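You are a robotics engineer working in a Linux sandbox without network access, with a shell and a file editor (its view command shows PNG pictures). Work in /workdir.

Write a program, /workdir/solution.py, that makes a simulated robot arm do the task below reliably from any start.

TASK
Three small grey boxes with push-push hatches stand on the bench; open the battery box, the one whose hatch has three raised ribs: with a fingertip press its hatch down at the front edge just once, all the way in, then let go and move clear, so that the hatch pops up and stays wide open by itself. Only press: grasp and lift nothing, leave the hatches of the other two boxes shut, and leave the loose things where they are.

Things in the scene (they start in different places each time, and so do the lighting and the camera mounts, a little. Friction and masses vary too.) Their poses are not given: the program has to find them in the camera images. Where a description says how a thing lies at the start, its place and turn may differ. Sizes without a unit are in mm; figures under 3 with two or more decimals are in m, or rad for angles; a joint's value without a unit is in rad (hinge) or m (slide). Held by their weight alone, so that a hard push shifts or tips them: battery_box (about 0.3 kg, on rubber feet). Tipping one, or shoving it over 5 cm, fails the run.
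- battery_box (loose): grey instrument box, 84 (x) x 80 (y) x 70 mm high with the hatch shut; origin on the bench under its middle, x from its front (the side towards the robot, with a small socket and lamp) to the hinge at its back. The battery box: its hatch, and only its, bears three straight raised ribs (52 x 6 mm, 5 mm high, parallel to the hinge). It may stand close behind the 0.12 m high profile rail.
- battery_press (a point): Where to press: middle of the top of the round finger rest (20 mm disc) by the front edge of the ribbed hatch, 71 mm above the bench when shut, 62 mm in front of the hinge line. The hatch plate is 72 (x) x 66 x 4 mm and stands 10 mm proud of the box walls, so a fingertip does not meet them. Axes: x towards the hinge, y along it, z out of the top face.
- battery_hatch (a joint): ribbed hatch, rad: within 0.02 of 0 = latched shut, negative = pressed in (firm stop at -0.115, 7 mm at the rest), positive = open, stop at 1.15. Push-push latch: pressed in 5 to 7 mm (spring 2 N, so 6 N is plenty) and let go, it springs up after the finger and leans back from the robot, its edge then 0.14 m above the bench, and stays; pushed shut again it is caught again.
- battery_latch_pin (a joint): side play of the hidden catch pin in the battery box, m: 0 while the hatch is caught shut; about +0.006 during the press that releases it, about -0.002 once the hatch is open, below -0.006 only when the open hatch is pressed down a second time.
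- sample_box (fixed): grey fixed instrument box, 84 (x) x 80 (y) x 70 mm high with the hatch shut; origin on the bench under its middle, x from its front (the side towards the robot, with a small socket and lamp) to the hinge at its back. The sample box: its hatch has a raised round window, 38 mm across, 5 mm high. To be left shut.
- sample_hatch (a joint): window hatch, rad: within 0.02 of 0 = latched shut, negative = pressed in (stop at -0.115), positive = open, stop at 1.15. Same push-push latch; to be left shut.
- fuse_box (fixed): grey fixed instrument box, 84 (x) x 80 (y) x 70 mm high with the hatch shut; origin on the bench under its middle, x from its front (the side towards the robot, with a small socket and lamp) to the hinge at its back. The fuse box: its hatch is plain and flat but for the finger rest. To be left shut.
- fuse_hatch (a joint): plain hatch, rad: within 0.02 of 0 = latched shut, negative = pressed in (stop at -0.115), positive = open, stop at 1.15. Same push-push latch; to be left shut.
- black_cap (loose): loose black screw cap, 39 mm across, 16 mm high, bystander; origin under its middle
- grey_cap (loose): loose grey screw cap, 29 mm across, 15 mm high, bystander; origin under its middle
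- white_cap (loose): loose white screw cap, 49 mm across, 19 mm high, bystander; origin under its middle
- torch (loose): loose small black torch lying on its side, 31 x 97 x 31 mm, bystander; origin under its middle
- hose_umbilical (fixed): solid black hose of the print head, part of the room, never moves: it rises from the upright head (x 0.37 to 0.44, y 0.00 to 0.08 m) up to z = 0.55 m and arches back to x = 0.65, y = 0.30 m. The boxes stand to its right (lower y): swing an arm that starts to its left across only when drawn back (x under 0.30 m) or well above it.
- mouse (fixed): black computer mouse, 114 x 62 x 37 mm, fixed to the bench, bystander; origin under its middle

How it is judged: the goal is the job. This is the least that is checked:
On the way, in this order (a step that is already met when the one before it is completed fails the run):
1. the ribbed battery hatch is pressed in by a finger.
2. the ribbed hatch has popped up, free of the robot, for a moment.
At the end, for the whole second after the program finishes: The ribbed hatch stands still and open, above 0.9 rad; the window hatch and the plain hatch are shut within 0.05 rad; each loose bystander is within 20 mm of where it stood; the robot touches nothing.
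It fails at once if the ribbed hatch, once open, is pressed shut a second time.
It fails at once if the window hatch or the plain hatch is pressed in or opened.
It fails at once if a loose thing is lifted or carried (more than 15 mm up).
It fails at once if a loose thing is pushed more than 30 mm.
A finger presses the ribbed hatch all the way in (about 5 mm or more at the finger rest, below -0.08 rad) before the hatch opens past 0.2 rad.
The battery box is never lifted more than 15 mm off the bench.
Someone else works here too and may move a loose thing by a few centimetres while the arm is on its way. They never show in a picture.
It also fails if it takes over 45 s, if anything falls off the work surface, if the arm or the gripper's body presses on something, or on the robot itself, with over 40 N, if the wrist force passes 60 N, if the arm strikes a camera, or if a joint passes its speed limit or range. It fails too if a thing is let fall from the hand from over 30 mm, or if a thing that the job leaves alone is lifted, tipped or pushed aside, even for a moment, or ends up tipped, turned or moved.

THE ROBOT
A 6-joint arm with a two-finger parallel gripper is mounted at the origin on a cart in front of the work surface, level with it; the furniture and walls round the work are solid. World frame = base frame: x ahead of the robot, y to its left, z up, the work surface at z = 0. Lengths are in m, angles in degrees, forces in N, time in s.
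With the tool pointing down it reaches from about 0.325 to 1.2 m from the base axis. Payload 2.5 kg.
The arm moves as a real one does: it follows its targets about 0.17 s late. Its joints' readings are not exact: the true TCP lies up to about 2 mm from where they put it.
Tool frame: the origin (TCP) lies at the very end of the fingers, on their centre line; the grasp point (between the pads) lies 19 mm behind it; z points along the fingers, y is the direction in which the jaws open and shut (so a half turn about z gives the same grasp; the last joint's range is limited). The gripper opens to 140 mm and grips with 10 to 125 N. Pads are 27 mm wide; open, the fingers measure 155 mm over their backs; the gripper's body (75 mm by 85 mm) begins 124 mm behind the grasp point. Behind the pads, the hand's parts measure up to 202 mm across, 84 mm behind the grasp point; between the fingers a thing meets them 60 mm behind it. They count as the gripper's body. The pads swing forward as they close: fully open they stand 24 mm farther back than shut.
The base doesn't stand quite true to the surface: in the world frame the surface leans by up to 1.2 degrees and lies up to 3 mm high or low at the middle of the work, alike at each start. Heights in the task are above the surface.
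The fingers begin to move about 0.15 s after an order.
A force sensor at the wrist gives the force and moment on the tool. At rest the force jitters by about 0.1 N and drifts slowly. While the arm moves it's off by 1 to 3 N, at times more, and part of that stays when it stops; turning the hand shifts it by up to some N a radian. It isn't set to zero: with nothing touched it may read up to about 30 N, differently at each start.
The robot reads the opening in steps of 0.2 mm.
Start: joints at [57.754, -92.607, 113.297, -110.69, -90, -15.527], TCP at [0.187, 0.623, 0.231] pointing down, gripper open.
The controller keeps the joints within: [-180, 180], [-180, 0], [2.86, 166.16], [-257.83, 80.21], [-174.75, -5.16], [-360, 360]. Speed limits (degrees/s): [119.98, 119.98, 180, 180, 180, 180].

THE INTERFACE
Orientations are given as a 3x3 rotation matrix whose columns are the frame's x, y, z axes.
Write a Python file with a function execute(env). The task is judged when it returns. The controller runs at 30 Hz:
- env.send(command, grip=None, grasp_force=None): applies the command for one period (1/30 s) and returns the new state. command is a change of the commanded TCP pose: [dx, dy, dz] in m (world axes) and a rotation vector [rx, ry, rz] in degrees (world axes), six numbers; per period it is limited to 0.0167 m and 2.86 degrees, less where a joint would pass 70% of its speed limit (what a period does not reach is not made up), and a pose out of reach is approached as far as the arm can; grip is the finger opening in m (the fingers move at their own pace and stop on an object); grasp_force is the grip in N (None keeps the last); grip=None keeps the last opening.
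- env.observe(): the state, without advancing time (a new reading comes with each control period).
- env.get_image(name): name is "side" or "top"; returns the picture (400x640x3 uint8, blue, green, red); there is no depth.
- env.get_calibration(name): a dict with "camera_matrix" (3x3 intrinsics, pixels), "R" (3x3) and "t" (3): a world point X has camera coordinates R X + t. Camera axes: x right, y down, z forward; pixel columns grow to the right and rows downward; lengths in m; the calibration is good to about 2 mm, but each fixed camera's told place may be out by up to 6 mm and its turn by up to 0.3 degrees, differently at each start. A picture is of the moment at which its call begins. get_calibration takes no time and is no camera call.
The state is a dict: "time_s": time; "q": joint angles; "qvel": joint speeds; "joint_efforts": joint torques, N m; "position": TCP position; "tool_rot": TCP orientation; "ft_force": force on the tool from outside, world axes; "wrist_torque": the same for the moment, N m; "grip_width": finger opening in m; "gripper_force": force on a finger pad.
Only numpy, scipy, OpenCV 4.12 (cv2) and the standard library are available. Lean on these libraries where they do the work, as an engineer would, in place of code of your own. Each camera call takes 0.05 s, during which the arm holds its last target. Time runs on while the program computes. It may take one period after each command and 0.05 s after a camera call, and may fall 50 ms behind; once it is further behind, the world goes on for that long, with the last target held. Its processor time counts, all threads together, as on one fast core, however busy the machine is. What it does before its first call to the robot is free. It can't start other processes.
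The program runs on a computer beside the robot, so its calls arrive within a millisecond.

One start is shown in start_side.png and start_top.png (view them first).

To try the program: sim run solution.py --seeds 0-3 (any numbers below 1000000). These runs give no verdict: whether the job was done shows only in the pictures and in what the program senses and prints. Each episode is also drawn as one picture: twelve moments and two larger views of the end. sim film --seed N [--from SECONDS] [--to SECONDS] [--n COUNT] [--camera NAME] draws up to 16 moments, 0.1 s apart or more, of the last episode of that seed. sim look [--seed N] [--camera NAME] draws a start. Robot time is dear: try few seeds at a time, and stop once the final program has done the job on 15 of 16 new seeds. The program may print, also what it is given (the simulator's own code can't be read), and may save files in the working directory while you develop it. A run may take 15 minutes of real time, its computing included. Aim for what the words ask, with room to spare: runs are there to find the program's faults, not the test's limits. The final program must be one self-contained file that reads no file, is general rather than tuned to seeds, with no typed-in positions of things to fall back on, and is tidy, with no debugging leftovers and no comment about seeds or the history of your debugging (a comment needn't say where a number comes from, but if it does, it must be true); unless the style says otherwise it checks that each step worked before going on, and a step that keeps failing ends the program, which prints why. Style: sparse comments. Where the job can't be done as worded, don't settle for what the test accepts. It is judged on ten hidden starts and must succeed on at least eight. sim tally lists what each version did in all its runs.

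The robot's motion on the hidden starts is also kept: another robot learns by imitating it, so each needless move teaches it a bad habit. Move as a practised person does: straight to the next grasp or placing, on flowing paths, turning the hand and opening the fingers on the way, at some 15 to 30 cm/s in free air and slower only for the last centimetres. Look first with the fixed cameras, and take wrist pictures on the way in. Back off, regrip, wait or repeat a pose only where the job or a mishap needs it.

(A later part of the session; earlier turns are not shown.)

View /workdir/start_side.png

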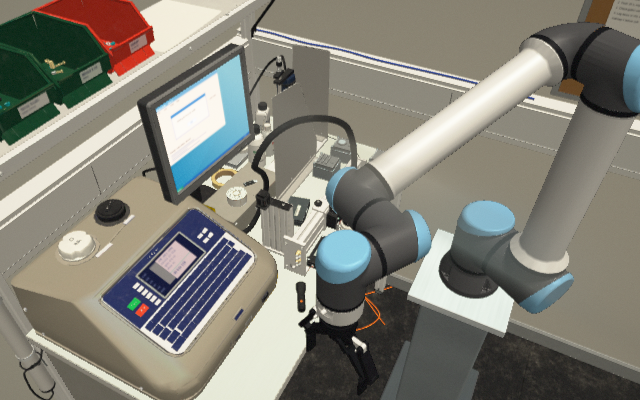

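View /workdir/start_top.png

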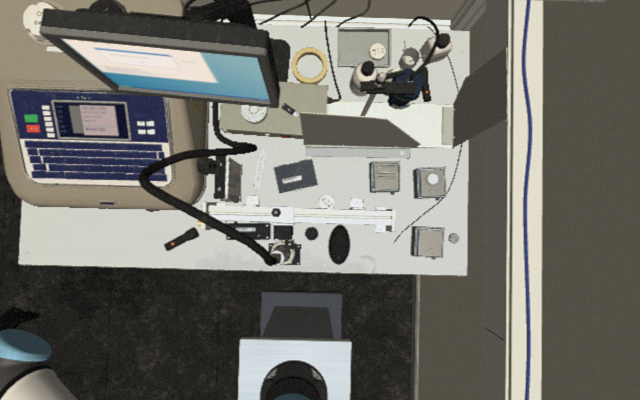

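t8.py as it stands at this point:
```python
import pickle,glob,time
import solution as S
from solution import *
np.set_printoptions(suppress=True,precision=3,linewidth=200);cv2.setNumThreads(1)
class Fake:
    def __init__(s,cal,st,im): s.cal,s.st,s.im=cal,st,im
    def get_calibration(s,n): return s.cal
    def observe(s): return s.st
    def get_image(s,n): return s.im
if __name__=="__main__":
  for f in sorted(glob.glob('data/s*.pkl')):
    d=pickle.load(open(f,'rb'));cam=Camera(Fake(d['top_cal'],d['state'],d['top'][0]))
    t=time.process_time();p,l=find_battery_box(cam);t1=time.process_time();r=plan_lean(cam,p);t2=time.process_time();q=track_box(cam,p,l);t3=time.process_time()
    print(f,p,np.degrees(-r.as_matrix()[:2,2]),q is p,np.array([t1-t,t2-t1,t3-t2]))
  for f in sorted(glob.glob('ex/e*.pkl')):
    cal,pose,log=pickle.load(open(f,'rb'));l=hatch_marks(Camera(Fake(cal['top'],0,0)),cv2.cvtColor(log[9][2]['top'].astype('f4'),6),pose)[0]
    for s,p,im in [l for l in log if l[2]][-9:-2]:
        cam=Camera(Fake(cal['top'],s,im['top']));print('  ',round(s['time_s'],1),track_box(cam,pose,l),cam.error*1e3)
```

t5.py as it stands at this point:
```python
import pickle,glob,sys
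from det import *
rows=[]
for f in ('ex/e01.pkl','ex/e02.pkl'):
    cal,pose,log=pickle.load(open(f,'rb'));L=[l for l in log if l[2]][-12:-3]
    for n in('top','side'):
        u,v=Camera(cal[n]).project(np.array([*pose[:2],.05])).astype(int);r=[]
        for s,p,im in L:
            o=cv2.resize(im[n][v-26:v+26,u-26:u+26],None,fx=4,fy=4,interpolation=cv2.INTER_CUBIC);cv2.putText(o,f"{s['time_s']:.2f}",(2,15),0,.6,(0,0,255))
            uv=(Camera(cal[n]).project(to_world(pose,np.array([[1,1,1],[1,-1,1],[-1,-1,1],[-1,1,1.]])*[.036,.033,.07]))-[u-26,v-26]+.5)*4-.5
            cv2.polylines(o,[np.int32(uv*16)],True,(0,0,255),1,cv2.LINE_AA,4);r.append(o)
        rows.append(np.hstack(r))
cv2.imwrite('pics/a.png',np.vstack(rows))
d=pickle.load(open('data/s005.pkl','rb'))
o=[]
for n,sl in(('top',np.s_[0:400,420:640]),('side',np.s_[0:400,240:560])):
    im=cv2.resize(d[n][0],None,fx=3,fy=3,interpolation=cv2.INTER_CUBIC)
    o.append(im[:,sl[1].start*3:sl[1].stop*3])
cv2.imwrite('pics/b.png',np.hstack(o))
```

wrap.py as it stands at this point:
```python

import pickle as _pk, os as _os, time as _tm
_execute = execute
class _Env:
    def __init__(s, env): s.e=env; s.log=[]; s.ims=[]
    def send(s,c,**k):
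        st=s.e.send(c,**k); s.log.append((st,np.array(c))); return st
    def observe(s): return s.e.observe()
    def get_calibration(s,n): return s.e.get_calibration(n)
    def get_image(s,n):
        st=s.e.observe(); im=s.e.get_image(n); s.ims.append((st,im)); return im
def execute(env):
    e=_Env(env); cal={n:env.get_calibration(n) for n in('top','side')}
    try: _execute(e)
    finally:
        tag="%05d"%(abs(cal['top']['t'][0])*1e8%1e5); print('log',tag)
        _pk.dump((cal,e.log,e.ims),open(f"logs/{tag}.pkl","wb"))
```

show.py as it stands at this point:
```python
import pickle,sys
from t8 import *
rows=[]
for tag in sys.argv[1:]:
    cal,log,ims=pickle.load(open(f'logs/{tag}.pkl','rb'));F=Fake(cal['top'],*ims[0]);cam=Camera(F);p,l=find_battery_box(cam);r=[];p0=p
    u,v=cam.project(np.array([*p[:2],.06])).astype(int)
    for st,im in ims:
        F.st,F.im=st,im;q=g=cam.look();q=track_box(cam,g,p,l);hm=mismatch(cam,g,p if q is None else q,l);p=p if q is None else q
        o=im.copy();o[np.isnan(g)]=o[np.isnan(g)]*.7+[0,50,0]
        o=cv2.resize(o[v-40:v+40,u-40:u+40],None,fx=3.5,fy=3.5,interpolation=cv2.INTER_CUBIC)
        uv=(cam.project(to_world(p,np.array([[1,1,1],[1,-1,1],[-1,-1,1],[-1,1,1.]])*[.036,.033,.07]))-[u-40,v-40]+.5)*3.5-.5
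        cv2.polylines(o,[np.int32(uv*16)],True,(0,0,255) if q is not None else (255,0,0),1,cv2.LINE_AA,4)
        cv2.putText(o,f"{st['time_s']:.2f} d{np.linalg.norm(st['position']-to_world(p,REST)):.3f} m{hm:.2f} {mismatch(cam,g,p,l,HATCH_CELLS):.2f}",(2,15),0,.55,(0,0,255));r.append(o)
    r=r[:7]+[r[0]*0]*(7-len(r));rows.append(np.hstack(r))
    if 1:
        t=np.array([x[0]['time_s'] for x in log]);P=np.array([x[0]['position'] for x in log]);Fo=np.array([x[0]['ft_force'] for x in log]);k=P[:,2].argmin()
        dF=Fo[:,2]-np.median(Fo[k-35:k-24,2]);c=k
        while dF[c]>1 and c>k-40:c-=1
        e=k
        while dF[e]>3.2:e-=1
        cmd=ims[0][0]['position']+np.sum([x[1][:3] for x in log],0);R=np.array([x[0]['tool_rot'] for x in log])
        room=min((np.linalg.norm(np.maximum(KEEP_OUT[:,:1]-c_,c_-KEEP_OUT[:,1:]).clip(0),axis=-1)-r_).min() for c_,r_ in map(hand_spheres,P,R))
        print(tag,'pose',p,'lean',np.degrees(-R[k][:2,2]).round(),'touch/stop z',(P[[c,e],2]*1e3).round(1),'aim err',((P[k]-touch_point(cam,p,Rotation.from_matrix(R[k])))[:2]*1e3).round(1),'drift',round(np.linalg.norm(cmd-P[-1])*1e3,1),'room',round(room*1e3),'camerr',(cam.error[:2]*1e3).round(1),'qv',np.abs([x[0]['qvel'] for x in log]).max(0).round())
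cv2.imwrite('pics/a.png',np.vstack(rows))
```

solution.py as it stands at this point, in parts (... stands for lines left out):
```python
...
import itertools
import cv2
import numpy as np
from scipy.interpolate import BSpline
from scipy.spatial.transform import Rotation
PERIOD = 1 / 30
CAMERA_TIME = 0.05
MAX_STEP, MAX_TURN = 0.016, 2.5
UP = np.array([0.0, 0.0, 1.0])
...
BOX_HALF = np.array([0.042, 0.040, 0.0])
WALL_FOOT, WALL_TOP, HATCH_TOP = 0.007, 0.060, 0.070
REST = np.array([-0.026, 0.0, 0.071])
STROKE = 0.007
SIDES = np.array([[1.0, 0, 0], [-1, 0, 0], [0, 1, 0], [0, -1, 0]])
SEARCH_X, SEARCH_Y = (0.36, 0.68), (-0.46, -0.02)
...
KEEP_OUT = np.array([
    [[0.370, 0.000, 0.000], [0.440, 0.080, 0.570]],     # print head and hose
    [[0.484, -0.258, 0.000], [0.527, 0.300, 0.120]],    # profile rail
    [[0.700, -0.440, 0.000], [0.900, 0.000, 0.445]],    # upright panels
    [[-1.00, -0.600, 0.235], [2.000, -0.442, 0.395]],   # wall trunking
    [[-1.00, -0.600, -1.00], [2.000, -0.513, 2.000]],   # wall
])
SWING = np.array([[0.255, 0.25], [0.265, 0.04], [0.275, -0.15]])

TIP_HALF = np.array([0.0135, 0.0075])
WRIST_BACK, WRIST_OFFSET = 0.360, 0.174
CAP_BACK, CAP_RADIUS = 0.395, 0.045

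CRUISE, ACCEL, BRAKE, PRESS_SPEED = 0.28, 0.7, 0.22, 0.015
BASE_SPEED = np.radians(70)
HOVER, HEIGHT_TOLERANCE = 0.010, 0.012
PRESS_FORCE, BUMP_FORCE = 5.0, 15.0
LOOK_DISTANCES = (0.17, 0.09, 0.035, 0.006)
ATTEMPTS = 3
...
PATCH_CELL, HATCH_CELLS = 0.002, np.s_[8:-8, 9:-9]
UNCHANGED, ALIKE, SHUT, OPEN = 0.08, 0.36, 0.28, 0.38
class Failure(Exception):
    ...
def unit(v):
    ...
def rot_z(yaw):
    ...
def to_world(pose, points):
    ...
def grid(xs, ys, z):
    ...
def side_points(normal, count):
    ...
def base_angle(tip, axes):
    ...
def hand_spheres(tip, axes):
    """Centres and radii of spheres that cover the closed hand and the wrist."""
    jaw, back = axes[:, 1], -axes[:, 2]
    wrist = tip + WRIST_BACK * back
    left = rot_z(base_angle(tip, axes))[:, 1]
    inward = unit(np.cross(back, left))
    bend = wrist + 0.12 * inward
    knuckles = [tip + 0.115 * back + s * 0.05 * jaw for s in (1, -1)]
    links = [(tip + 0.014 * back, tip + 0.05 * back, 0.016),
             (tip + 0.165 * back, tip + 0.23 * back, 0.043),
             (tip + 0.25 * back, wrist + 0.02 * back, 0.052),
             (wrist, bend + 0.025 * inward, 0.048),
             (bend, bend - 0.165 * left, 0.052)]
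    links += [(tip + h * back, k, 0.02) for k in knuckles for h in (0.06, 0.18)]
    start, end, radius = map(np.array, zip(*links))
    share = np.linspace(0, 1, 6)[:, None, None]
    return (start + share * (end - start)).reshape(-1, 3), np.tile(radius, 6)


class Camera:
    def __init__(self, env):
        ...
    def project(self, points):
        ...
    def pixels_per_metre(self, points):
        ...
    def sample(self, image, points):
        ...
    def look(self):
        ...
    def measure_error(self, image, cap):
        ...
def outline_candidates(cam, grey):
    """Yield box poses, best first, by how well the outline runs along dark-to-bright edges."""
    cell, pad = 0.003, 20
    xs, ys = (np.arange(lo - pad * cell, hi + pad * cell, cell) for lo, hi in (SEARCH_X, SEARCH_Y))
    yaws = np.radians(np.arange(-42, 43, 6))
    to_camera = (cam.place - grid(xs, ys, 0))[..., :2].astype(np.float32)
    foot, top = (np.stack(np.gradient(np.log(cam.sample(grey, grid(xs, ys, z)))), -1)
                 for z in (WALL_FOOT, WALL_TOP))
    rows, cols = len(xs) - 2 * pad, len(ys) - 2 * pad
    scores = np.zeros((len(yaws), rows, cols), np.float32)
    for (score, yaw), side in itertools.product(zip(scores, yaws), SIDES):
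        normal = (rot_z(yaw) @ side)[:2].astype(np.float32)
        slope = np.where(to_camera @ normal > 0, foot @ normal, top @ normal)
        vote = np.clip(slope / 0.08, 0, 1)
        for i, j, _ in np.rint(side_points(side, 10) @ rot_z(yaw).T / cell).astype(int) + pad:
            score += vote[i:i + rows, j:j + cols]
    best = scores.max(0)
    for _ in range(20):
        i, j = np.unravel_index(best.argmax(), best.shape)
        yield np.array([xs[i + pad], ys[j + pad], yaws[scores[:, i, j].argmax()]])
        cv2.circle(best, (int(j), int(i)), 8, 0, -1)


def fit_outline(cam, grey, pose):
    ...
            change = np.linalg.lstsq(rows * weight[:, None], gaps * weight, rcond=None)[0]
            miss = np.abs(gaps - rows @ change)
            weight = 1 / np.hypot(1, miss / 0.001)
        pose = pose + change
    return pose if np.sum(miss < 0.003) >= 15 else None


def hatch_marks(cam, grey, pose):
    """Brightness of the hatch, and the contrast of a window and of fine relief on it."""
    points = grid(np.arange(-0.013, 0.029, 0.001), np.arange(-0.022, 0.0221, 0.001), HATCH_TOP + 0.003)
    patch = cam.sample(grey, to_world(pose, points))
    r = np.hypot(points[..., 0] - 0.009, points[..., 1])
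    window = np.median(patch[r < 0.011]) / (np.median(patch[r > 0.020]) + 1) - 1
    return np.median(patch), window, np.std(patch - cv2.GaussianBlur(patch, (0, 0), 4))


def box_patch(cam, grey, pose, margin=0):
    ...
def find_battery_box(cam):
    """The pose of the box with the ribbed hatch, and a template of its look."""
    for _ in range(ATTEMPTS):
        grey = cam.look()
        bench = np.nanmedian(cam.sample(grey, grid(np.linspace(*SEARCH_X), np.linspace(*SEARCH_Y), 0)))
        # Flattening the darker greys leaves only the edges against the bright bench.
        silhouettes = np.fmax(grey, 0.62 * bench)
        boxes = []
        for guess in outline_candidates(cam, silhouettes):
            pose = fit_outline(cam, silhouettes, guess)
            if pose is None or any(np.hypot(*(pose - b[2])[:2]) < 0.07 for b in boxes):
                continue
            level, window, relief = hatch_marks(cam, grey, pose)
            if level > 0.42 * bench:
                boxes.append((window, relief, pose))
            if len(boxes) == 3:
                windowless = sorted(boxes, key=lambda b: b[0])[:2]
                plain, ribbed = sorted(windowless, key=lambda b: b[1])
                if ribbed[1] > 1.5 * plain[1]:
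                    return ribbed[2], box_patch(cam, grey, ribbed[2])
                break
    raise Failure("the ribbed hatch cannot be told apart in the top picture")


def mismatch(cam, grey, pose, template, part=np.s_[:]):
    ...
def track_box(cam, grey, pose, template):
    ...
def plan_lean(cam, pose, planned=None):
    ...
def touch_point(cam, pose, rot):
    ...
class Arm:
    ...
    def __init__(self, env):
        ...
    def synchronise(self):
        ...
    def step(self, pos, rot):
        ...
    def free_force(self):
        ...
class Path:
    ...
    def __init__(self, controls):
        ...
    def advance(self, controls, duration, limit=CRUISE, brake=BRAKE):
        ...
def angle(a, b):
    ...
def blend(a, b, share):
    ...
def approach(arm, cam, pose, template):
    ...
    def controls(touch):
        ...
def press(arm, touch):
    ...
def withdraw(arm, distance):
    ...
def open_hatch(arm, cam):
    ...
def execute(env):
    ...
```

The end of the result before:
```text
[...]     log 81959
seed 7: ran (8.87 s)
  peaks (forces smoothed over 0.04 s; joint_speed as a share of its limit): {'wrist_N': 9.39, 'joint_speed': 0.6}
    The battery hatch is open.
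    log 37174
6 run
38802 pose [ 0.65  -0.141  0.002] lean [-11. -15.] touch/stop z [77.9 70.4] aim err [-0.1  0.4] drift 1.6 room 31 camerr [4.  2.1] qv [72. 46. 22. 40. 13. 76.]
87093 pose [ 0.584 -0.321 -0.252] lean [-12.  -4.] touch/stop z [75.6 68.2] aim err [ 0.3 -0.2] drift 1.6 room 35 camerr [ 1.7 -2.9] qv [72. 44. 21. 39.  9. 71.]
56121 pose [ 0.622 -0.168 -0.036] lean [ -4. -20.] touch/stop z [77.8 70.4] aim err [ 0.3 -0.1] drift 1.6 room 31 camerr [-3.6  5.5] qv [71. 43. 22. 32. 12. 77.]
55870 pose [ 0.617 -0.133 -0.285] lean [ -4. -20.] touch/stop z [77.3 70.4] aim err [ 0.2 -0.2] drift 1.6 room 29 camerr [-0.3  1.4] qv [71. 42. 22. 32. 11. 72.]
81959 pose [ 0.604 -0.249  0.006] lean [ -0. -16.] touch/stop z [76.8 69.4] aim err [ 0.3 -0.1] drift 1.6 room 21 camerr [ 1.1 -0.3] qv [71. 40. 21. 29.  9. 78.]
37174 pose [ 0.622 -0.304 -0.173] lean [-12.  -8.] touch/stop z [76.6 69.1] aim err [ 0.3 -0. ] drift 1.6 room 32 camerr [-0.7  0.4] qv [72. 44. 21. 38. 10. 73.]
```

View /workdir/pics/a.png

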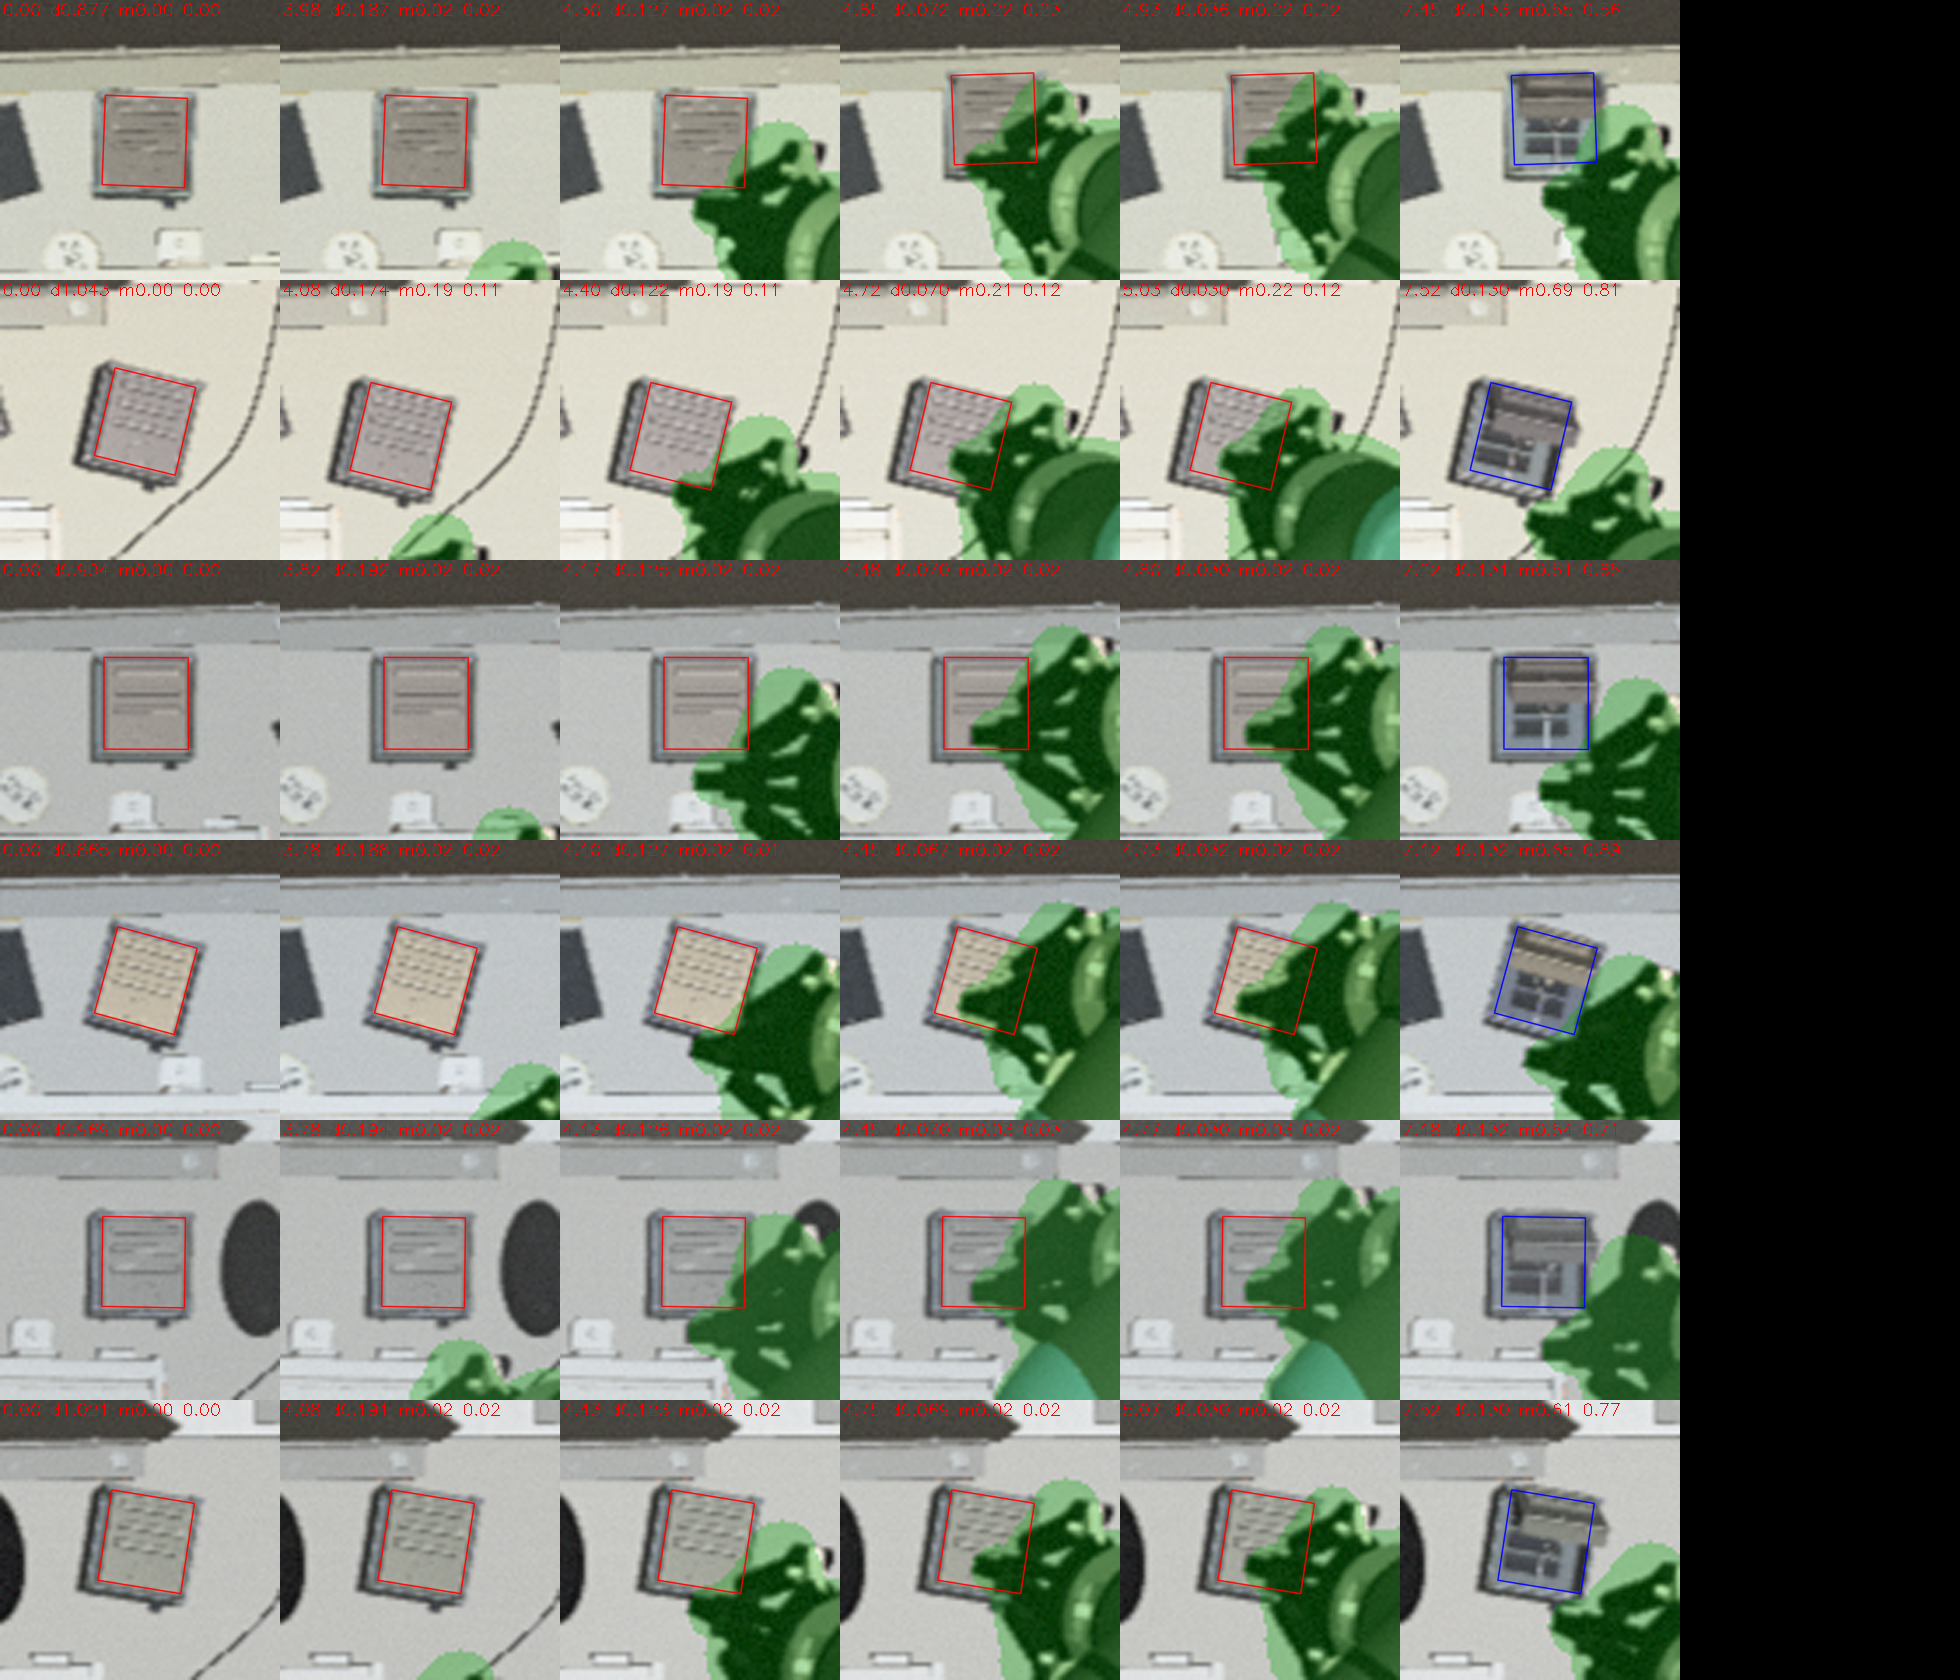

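```bash
cd /workdir; sed -i 's/CAP_BACK, CAP_RADIUS = 0.395/CAP_BACK, CAP_RADIUS = 0.390/; s/tip + 0.115 \* back + s \* 0.05 \* jaw/tip + 0.128 * back + s * 0.055 * jaw/' solution.py
sim film --seed 7 --from 6.2 --to 8.0 --n 12 --camera side; mkdir -p looks; for s in $(seq 200 247); do p=$(sim look --seed $s --camera top | awk '{print $2}'); mv $p looks/$s.png; done; ls looks | wc -l; ls -t pics | head -3
cat > t10.py <<'E'
from t8 import *
d=pickle.load(open('data/s005.pkl','rb'));T=[]
for f in sorted(glob.glob('looks/*.png')):
    im=cv2.imread(f);cam=Camera(Fake(d['top_cal'],d['state'],im));o=cv2.resize(im,None,fx=1.5,fy=1.5,interpolation=cv2.INTER_CUBIC)
    try:
        p,l=find_battery_box(cam);cv2.circle(o,tuple(int(v) for v in cam.project(to_world(p,REST))*1.5),4,(0,0,255),-1);print(f,p,np.array(hatch_marks(cam,cam.look(),p)))
    except Failure as e: print(f,e)
    T.append(o[190:420,480:720])
cv2.imwrite('pics/b.png',np.vstack([np.hstack(T[i:i+8]) for i in range(0,48,8)]))
E
python3 t10.py
```

View /workdir/pics/b.png

```text
picture: /workdir/pics/part_0_7.png
48
part_0_7.png
a.png
film_29_7.png
looks/200.png [ 0.607 -0.199  0.181] [178.461  -0.012   8.486]
looks/201.png [ 0.433 -0.148 -0.01 ] [180.548  -0.018   8.788]
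looks/202.png [ 0.443 -0.152  0.086] [130.792  -0.006   6.544]
looks/203.png [ 0.619 -0.321 -0.196] [128.666  -0.012   5.311]
looks/204.png [ 0.453 -0.145  0.053] [139.011  -0.01    6.352]
looks/205.png [ 0.618 -0.319 -0.171] [104.584  -0.007   3.701]
looks/206.png [ 0.442 -0.154 -0.15 ] [124.43   -0.      4.627]
looks/207.png [ 0.434 -0.179  0.041] [153.625  -0.002   6.784]
looks/208.png [ 0.626 -0.322  0.285] [133.773   0.001   4.008]
looks/209.png [ 0.413 -0.16  -0.155] [116.436  -0.006   4.241]
looks/210.png [ 0.601 -0.301  0.362] [170.902  -0.011   5.344]
looks/211.png [ 0.437 -0.137  0.021] [124.202  -0.019   5.394]
looks/212.png [ 0.653 -0.215 -0.118] [135.852  -0.      6.257]
looks/213.png [ 0.441 -0.19  -0.544] [168.615   0.001   4.387]
looks/214.png [ 0.595 -0.349  0.276] [168.659  -0.013   6.145]
looks/215.png [ 0.632 -0.18  -0.026] [164.536  -0.015   9.167]
looks/216.png [ 0.445 -0.203 -0.225] [161.58    0.      6.468]
looks/217.png [ 0.631 -0.168 -0.159] [135.804  -0.016   6.52 ]
looks/218.png [ 0.648 -0.304  0.032] [148.716  -0.006   7.848]
looks/219.png [ 0.643 -0.182  0.019] [166.012  -0.009   7.249]
looks/220.png [ 0.617 -0.242 -0.063] [139.952   0.006   6.348]
looks/221.png [ 0.615 -0.201  0.114] [126.18   -0.014   5.716]
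looks/222.png [ 0.437 -0.156  0.265] [149.749  -0.007   5.47 ]
looks/223.png [ 0.614 -0.175 -0.402] [114.711  -0.      4.98 ]
looks/224.png [ 0.622 -0.326  0.179] [149.788  -0.001   7.365]
looks/225.png [ 0.613 -0.144  0.149] [147.064  -0.015   8.096]
looks/226.png [ 0.632 -0.232  0.244] [151.363  -0.007   5.439]
looks/227.png [ 0.602 -0.298  0.029] [117.781  -0.025   4.56 ]
looks/228.png [ 0.623 -0.225 -0.122] [156.205  -0.005   7.9  ]
looks/229.png [ 0.624 -0.288 -0.011] [125.766  -0.022   6.046]
looks/230.png [ 0.631 -0.153  0.076] [163.864  -0.015   8.753]
looks/231.png [ 0.435 -0.138 -0.071] [152.704  -0.029   6.392]
looks/232.png [ 0.612 -0.127  0.15 ] [157.692  -0.017   8.076]
looks/233.png [ 0.426 -0.42   0.098] [138.571  -0.009   7.049]
looks/234.png [ 0.45  -0.169 -0.134] [120.199  -0.016   5.217]
looks/235.png [ 0.617 -0.173 -0.348] [130.193  -0.004   4.702]
looks/236.png [ 0.618 -0.207 -0.277] [187.307  -0.017   9.603]
looks/237.png [ 0.588 -0.33  -0.152] [120.838  -0.009   6.288]
looks/238.png [ 0.599 -0.14   0.121] [120.776  -0.019   6.078]
looks/239.png [ 0.613 -0.152 -0.246] [161.173  -0.013   8.856]
looks/240.png [ 0.652 -0.287  0.101] [127.062  -0.006   6.983]
looks/241.png [ 0.416 -0.161 -0.416] [119.831  -0.01    3.202]
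looks/242.png [ 0.65  -0.284 -0.07 ] [169.374  -0.032  10.223]
looks/243.png [ 0.614 -0.183 -0.115] [212.202  -0.017  11.741]
looks/244.png [ 0.627 -0.279  0.221] [163.249  -0.003   8.107]
looks/245.png [ 0.422 -0.206 -0.04 ] [198.351   0.008   8.332]
looks/246.png [ 0.413 -0.171  0.176] [149.619   0.      7.975]
looks/247.png [ 0.617 -0.195  0.03 ] [128.621  -0.018   6.699]
```

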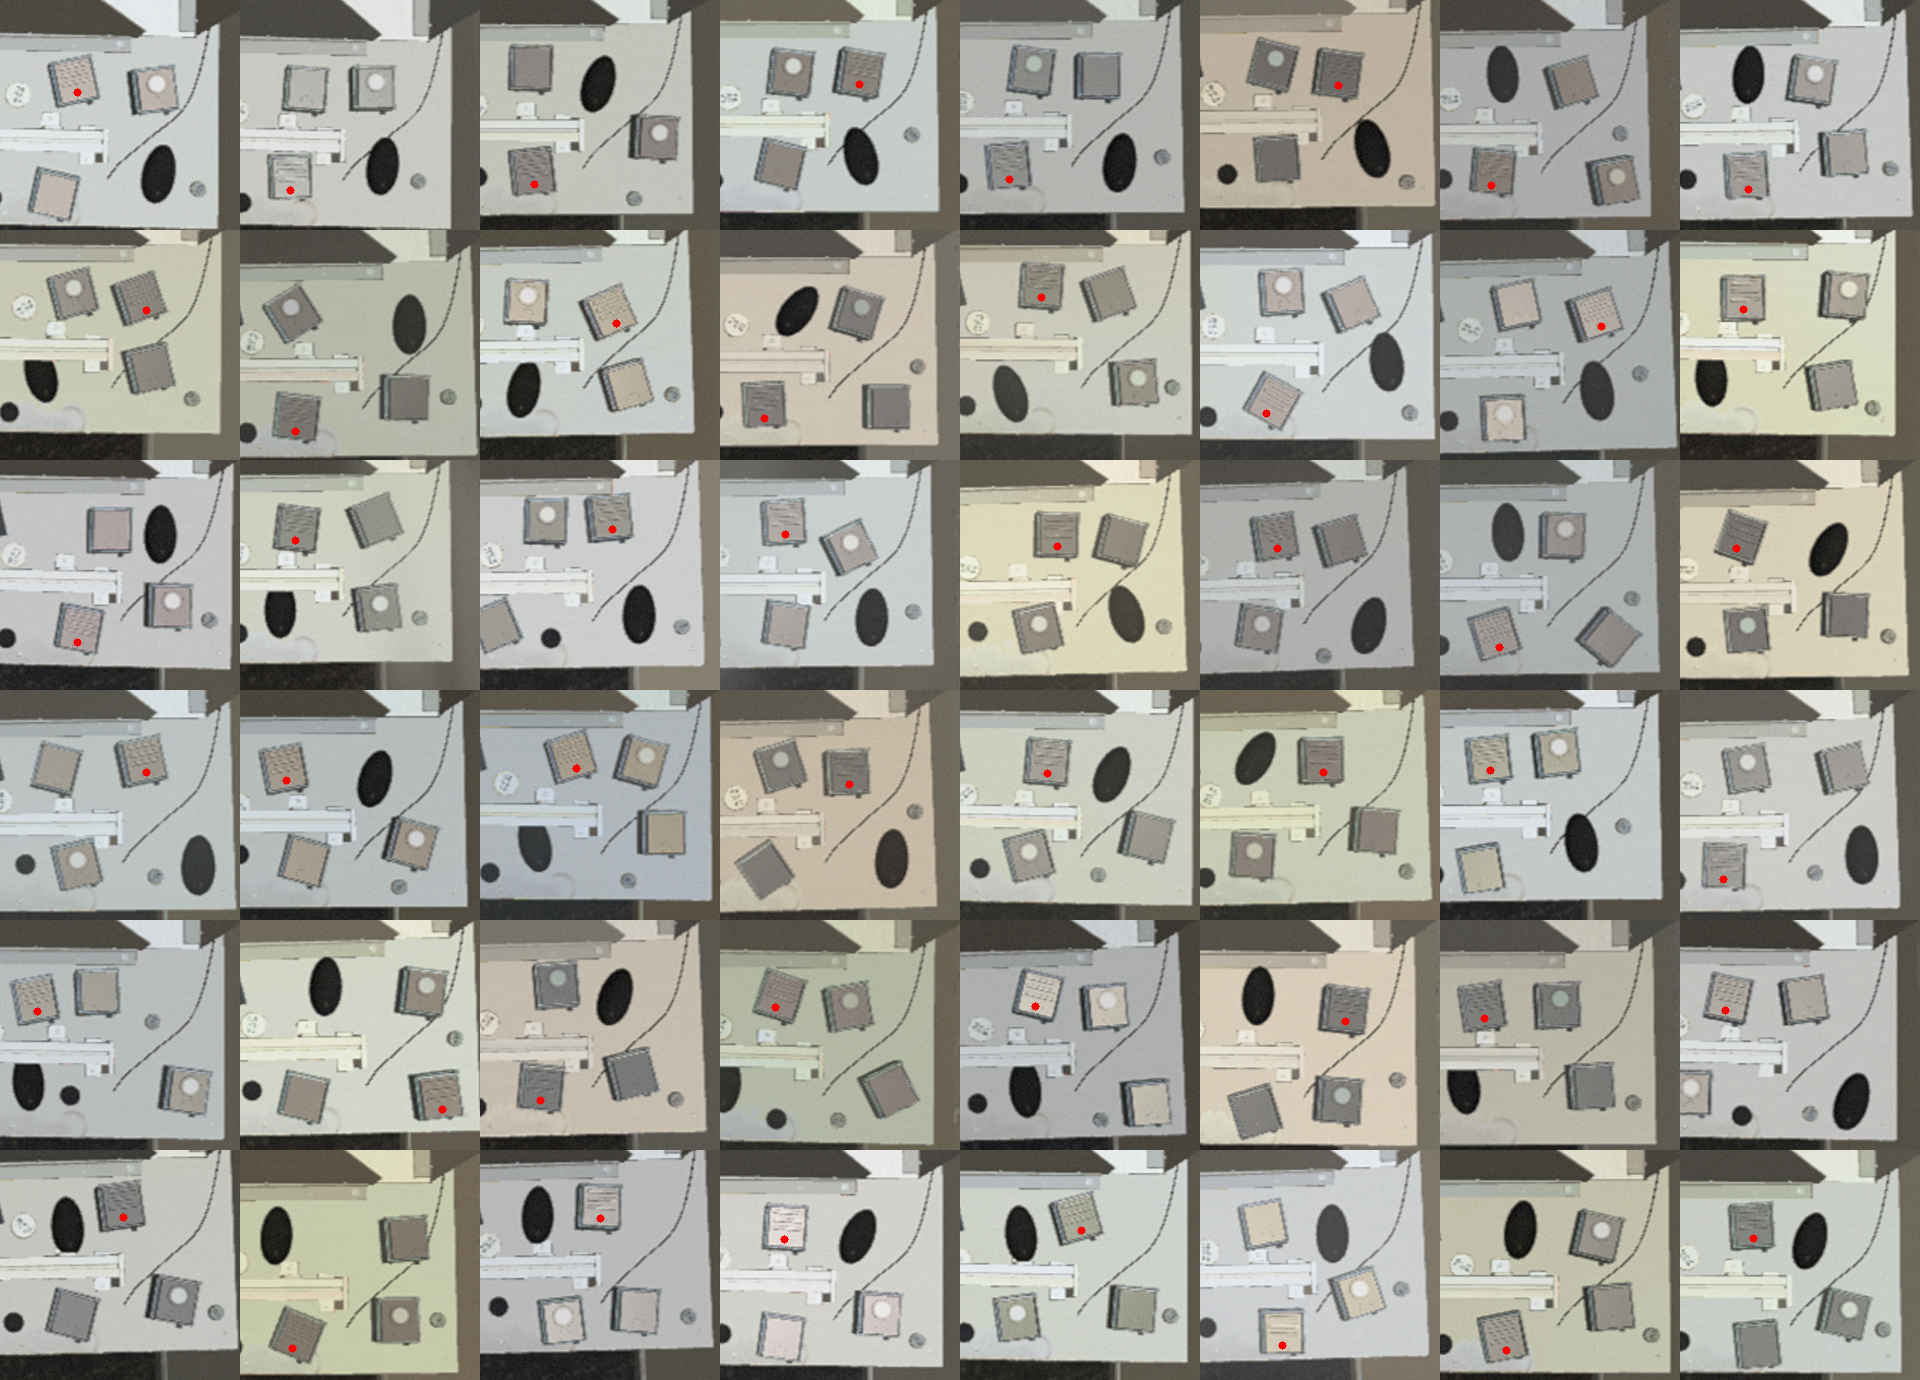

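```bash
cd /workdir; cat > t11.py <<'E'
from t8 import *
d=pickle.load(open('data/s005.pkl','rb'));A=[];hm=S.hatch_marks
for f in sorted(glob.glob('looks/*.png')):
    im=cv2.imread(f);cam=Camera(Fake(d['top_cal'],d['state'],im));L=[]
    g=cam.look();b=np.nanmedian(cam.sample(g, grid(np.linspace(*SEARCH_X), np.linspace(*SEARCH_Y), 0)))
    S.hatch_marks=lambda c,g,p:(L.append((*hm(c,g,p),np.degrees(p[2]))),hm(c,g,p))[1]
    find_battery_box(cam);L=np.array(L);L[:,0]/=b;rej=L[L[:,0]<=.42];L=L[L[:,0]>.42];L=L[L[:,1].argsort()];L[:2]=L[L[:2,2].argsort()]
    A.append(L)
    if len(rej):print(f,'rejected',rej[:,0])
A=np.array(A);print('level window relief yaw; plain/ribbed/window\n',A.min(0),'\n',A.max(0));print(np.sort(A[:,2,1])[:6],np.sort(abs(A[:,:,3]),0)[-4:].T)
E
python3 t11.py
```

View /workdir/pics/part_0_7.png

```text
level window relief yaw; plain/ribbed/window
 [[  0.579  -0.013   0.874 -41.958]
 [  0.557  -0.032   3.202 -31.193]
 [  0.583   0.123   4.855 -19.106]] 
 [[ 1.06   0.001  1.363 32.057]
 [ 1.075  0.008 11.741 20.751]
 [ 1.1    0.617 10.684 30.342]]
[0.123 0.125 0.161 0.161 0.165 0.228] [[20.719 23.79  32.057 41.958]
 [20.751 23.04  23.815 31.193]
 [18.556 19.106 24.122 30.342]]
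```

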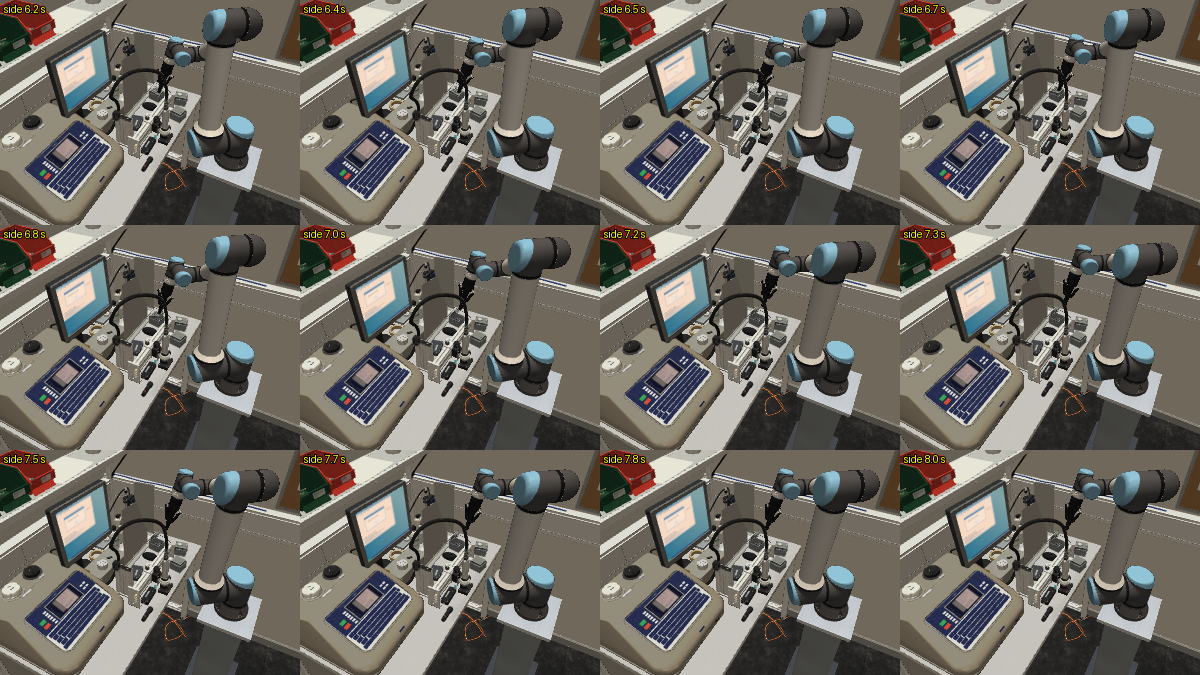

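```bash
cd /workdir; python3 - <<'E'
s=open('solution.py').read()
def rep(a,b):
    global s
    assert s.count(a)==1,a
    s=s.replace(a,b)
rep("def hatch_marks(",'''def face_front(cam, grey, pose):
    """Settle the quarter turn of a box that stands askew: its hatch is smooth at the front."""
    strip = grid(np.arange(-0.030, -0.016, 0.001), np.arange(-0.025, 0.0251, 0.001), HATCH_TOP)
    turns = [pose + [0, 0, t] for t in np.radians([0, 90, -90]) if abs(pose[2] + t) < np.radians(55)]
    return min(turns or [pose], key=lambda p: cam.sample(grey, to_world(p, strip)).std())


def hatch_marks(''')
rep("            level, window, relief = hatch_marks","            pose = face_front(cam, grey, pose)\n            level, window, relief = hatch_marks")
rep("np.arange(-42, 43, 6)","np.arange(-48, 49, 6)")
open('solution.py','w').write(s)
E
python3 t11.py
cp wrap.py wrap0.py; python3 - <<'E'
s=open('/workdir/wrap.py').read()
s=s.replace("    try: _execute(e)\n","    try:\n        _execute(e)\n        for i in range(2):\n            e.get_image('top')\n            for j in range(12): env.send([0]*6)\n")
open('/workdir/wrap.py','w').write(s)
E
sed -i 's/r=r\[:7\]+\[r\[0\]\*0\]\*(7-len(r))/r=r[-7:]+[r[0]*0]*(7-len(r))/' show.py
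cat solution.py wrap.py > dev.py; sim run dev.py --seeds 233,213,237,238 > out.txt
cat solution.py wrap.py > dev2.py; cat >> dev2.py <<'E'
_ap=approach; _n=[]
def approach(*a):
    p,ok=_ap(*a); _n.append(1); return p,ok and len(_n)>1
E
sim run dev2.py --seeds 2 >> out.txt; grep -v "printed:\|drawn" out.txt;  python3 show.py $(awk '/^ *log /{print $2}' out.txt)
```

View /workdir/pics/a.png

```text
level window relief yaw; plain/ribbed/window
 [[  0.579  -0.013   0.874 -17.302]
 [  0.557  -0.032   3.202 -31.193]
 [  0.583   0.123   4.855 -19.106]] 
 [[ 1.06   0.001  1.381 48.042]
 [ 1.075  0.008 11.741 20.751]
 [ 1.1    0.617 10.684 30.342]]
[0.123 0.125 0.161 0.161 0.165 0.228] [[20.719 23.79  32.057 48.042]
 [20.751 23.04  23.815 31.193]
 [18.556 19.106 24.122 30.342]]
seed 233: ran (9.57 s)
  peaks (forces smoothed over 0.04 s; joint_speed as a share of its limit): {'wrist_N': 9.22, 'joint_speed': 0.6}
    The battery hatch is open.
    log 62642
seed 213: ran (9.17 s)
  peaks (forces smoothed over 0.04 s; joint_speed as a share of its limit): {'wrist_N': 10.99, 'joint_speed': 0.6}
    The battery hatch is open.
    log 94352
seed 237: ran (9.87 s)
  peaks (forces smoothed over 0.04 s; joint_speed as a share of its limit): {'wrist_N': 9.25, 'joint_speed': 0.6}; upsets: ['battery_box was moved 26 mm at 4.5 s']
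    The battery hatch is open.
    log 07863
seed 238: ran (9.3 s)
  peaks (forces smoothed over 0.04 s; joint_speed as a share of its limit): {'wrist_N': 8.39, 'joint_speed': 0.58}
    The battery hatch is open.
    log 07649
4 run
seed 2: ran (12.45 s)
  peaks (forces smoothed over 0.04 s; joint_speed as a share of its limit): {'wrist_N': 10.1, 'joint_speed': 0.6}; upsets: ['battery_box was moved 19 mm at 4.3 s']
    The hatch is still shut.
    The battery hatch is open.
    log 38802
1 run
62642 pose [ 0.413 -0.39   0.114] lean [-12.   8.] touch/stop z [75.5 67.6] aim err [ 0.1 -0.6] drift 1.5 room 17 camerr [-3.6  4.8] qv [71. 42. 20. 36. 15. 80.]
94352 pose [ 0.416 -0.17  -0.506] lean [-12.  -4.] touch/stop z [74.8 66.8] aim err [-0.1 -0.2] drift 1.6 room 59 camerr [-6.2  3.2] qv [72. 48. 21. 52. 11. 66.]
07863 pose [ 0.607 -0.361 -0.115] lean [-16.  -0.] touch/stop z [76.  68.1] aim err [-0.5  0.5] drift 1.6 room 24 camerr [-5.   3.7] qv [72. 44. 21. 39. 10. 74.]
07649 pose [ 0.593 -0.153  0.155] lean [  4. -12.] touch/stop z [75.4 68. ] aim err [ 0.3 -0.1] drift 1.6 room 21 camerr [-7.4  0.7] qv [70. 40. 21. 27.  6. 82.]
38802 pose [ 0.65  -0.141  0.002] lean [-15. -15.] touch/stop z [78.  70.6] aim err [-2.2  0.3] drift 1.6 room 21 camerr [ 3.  -1.2] qv [72. 44. 22. 44. 13. 76.]
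```

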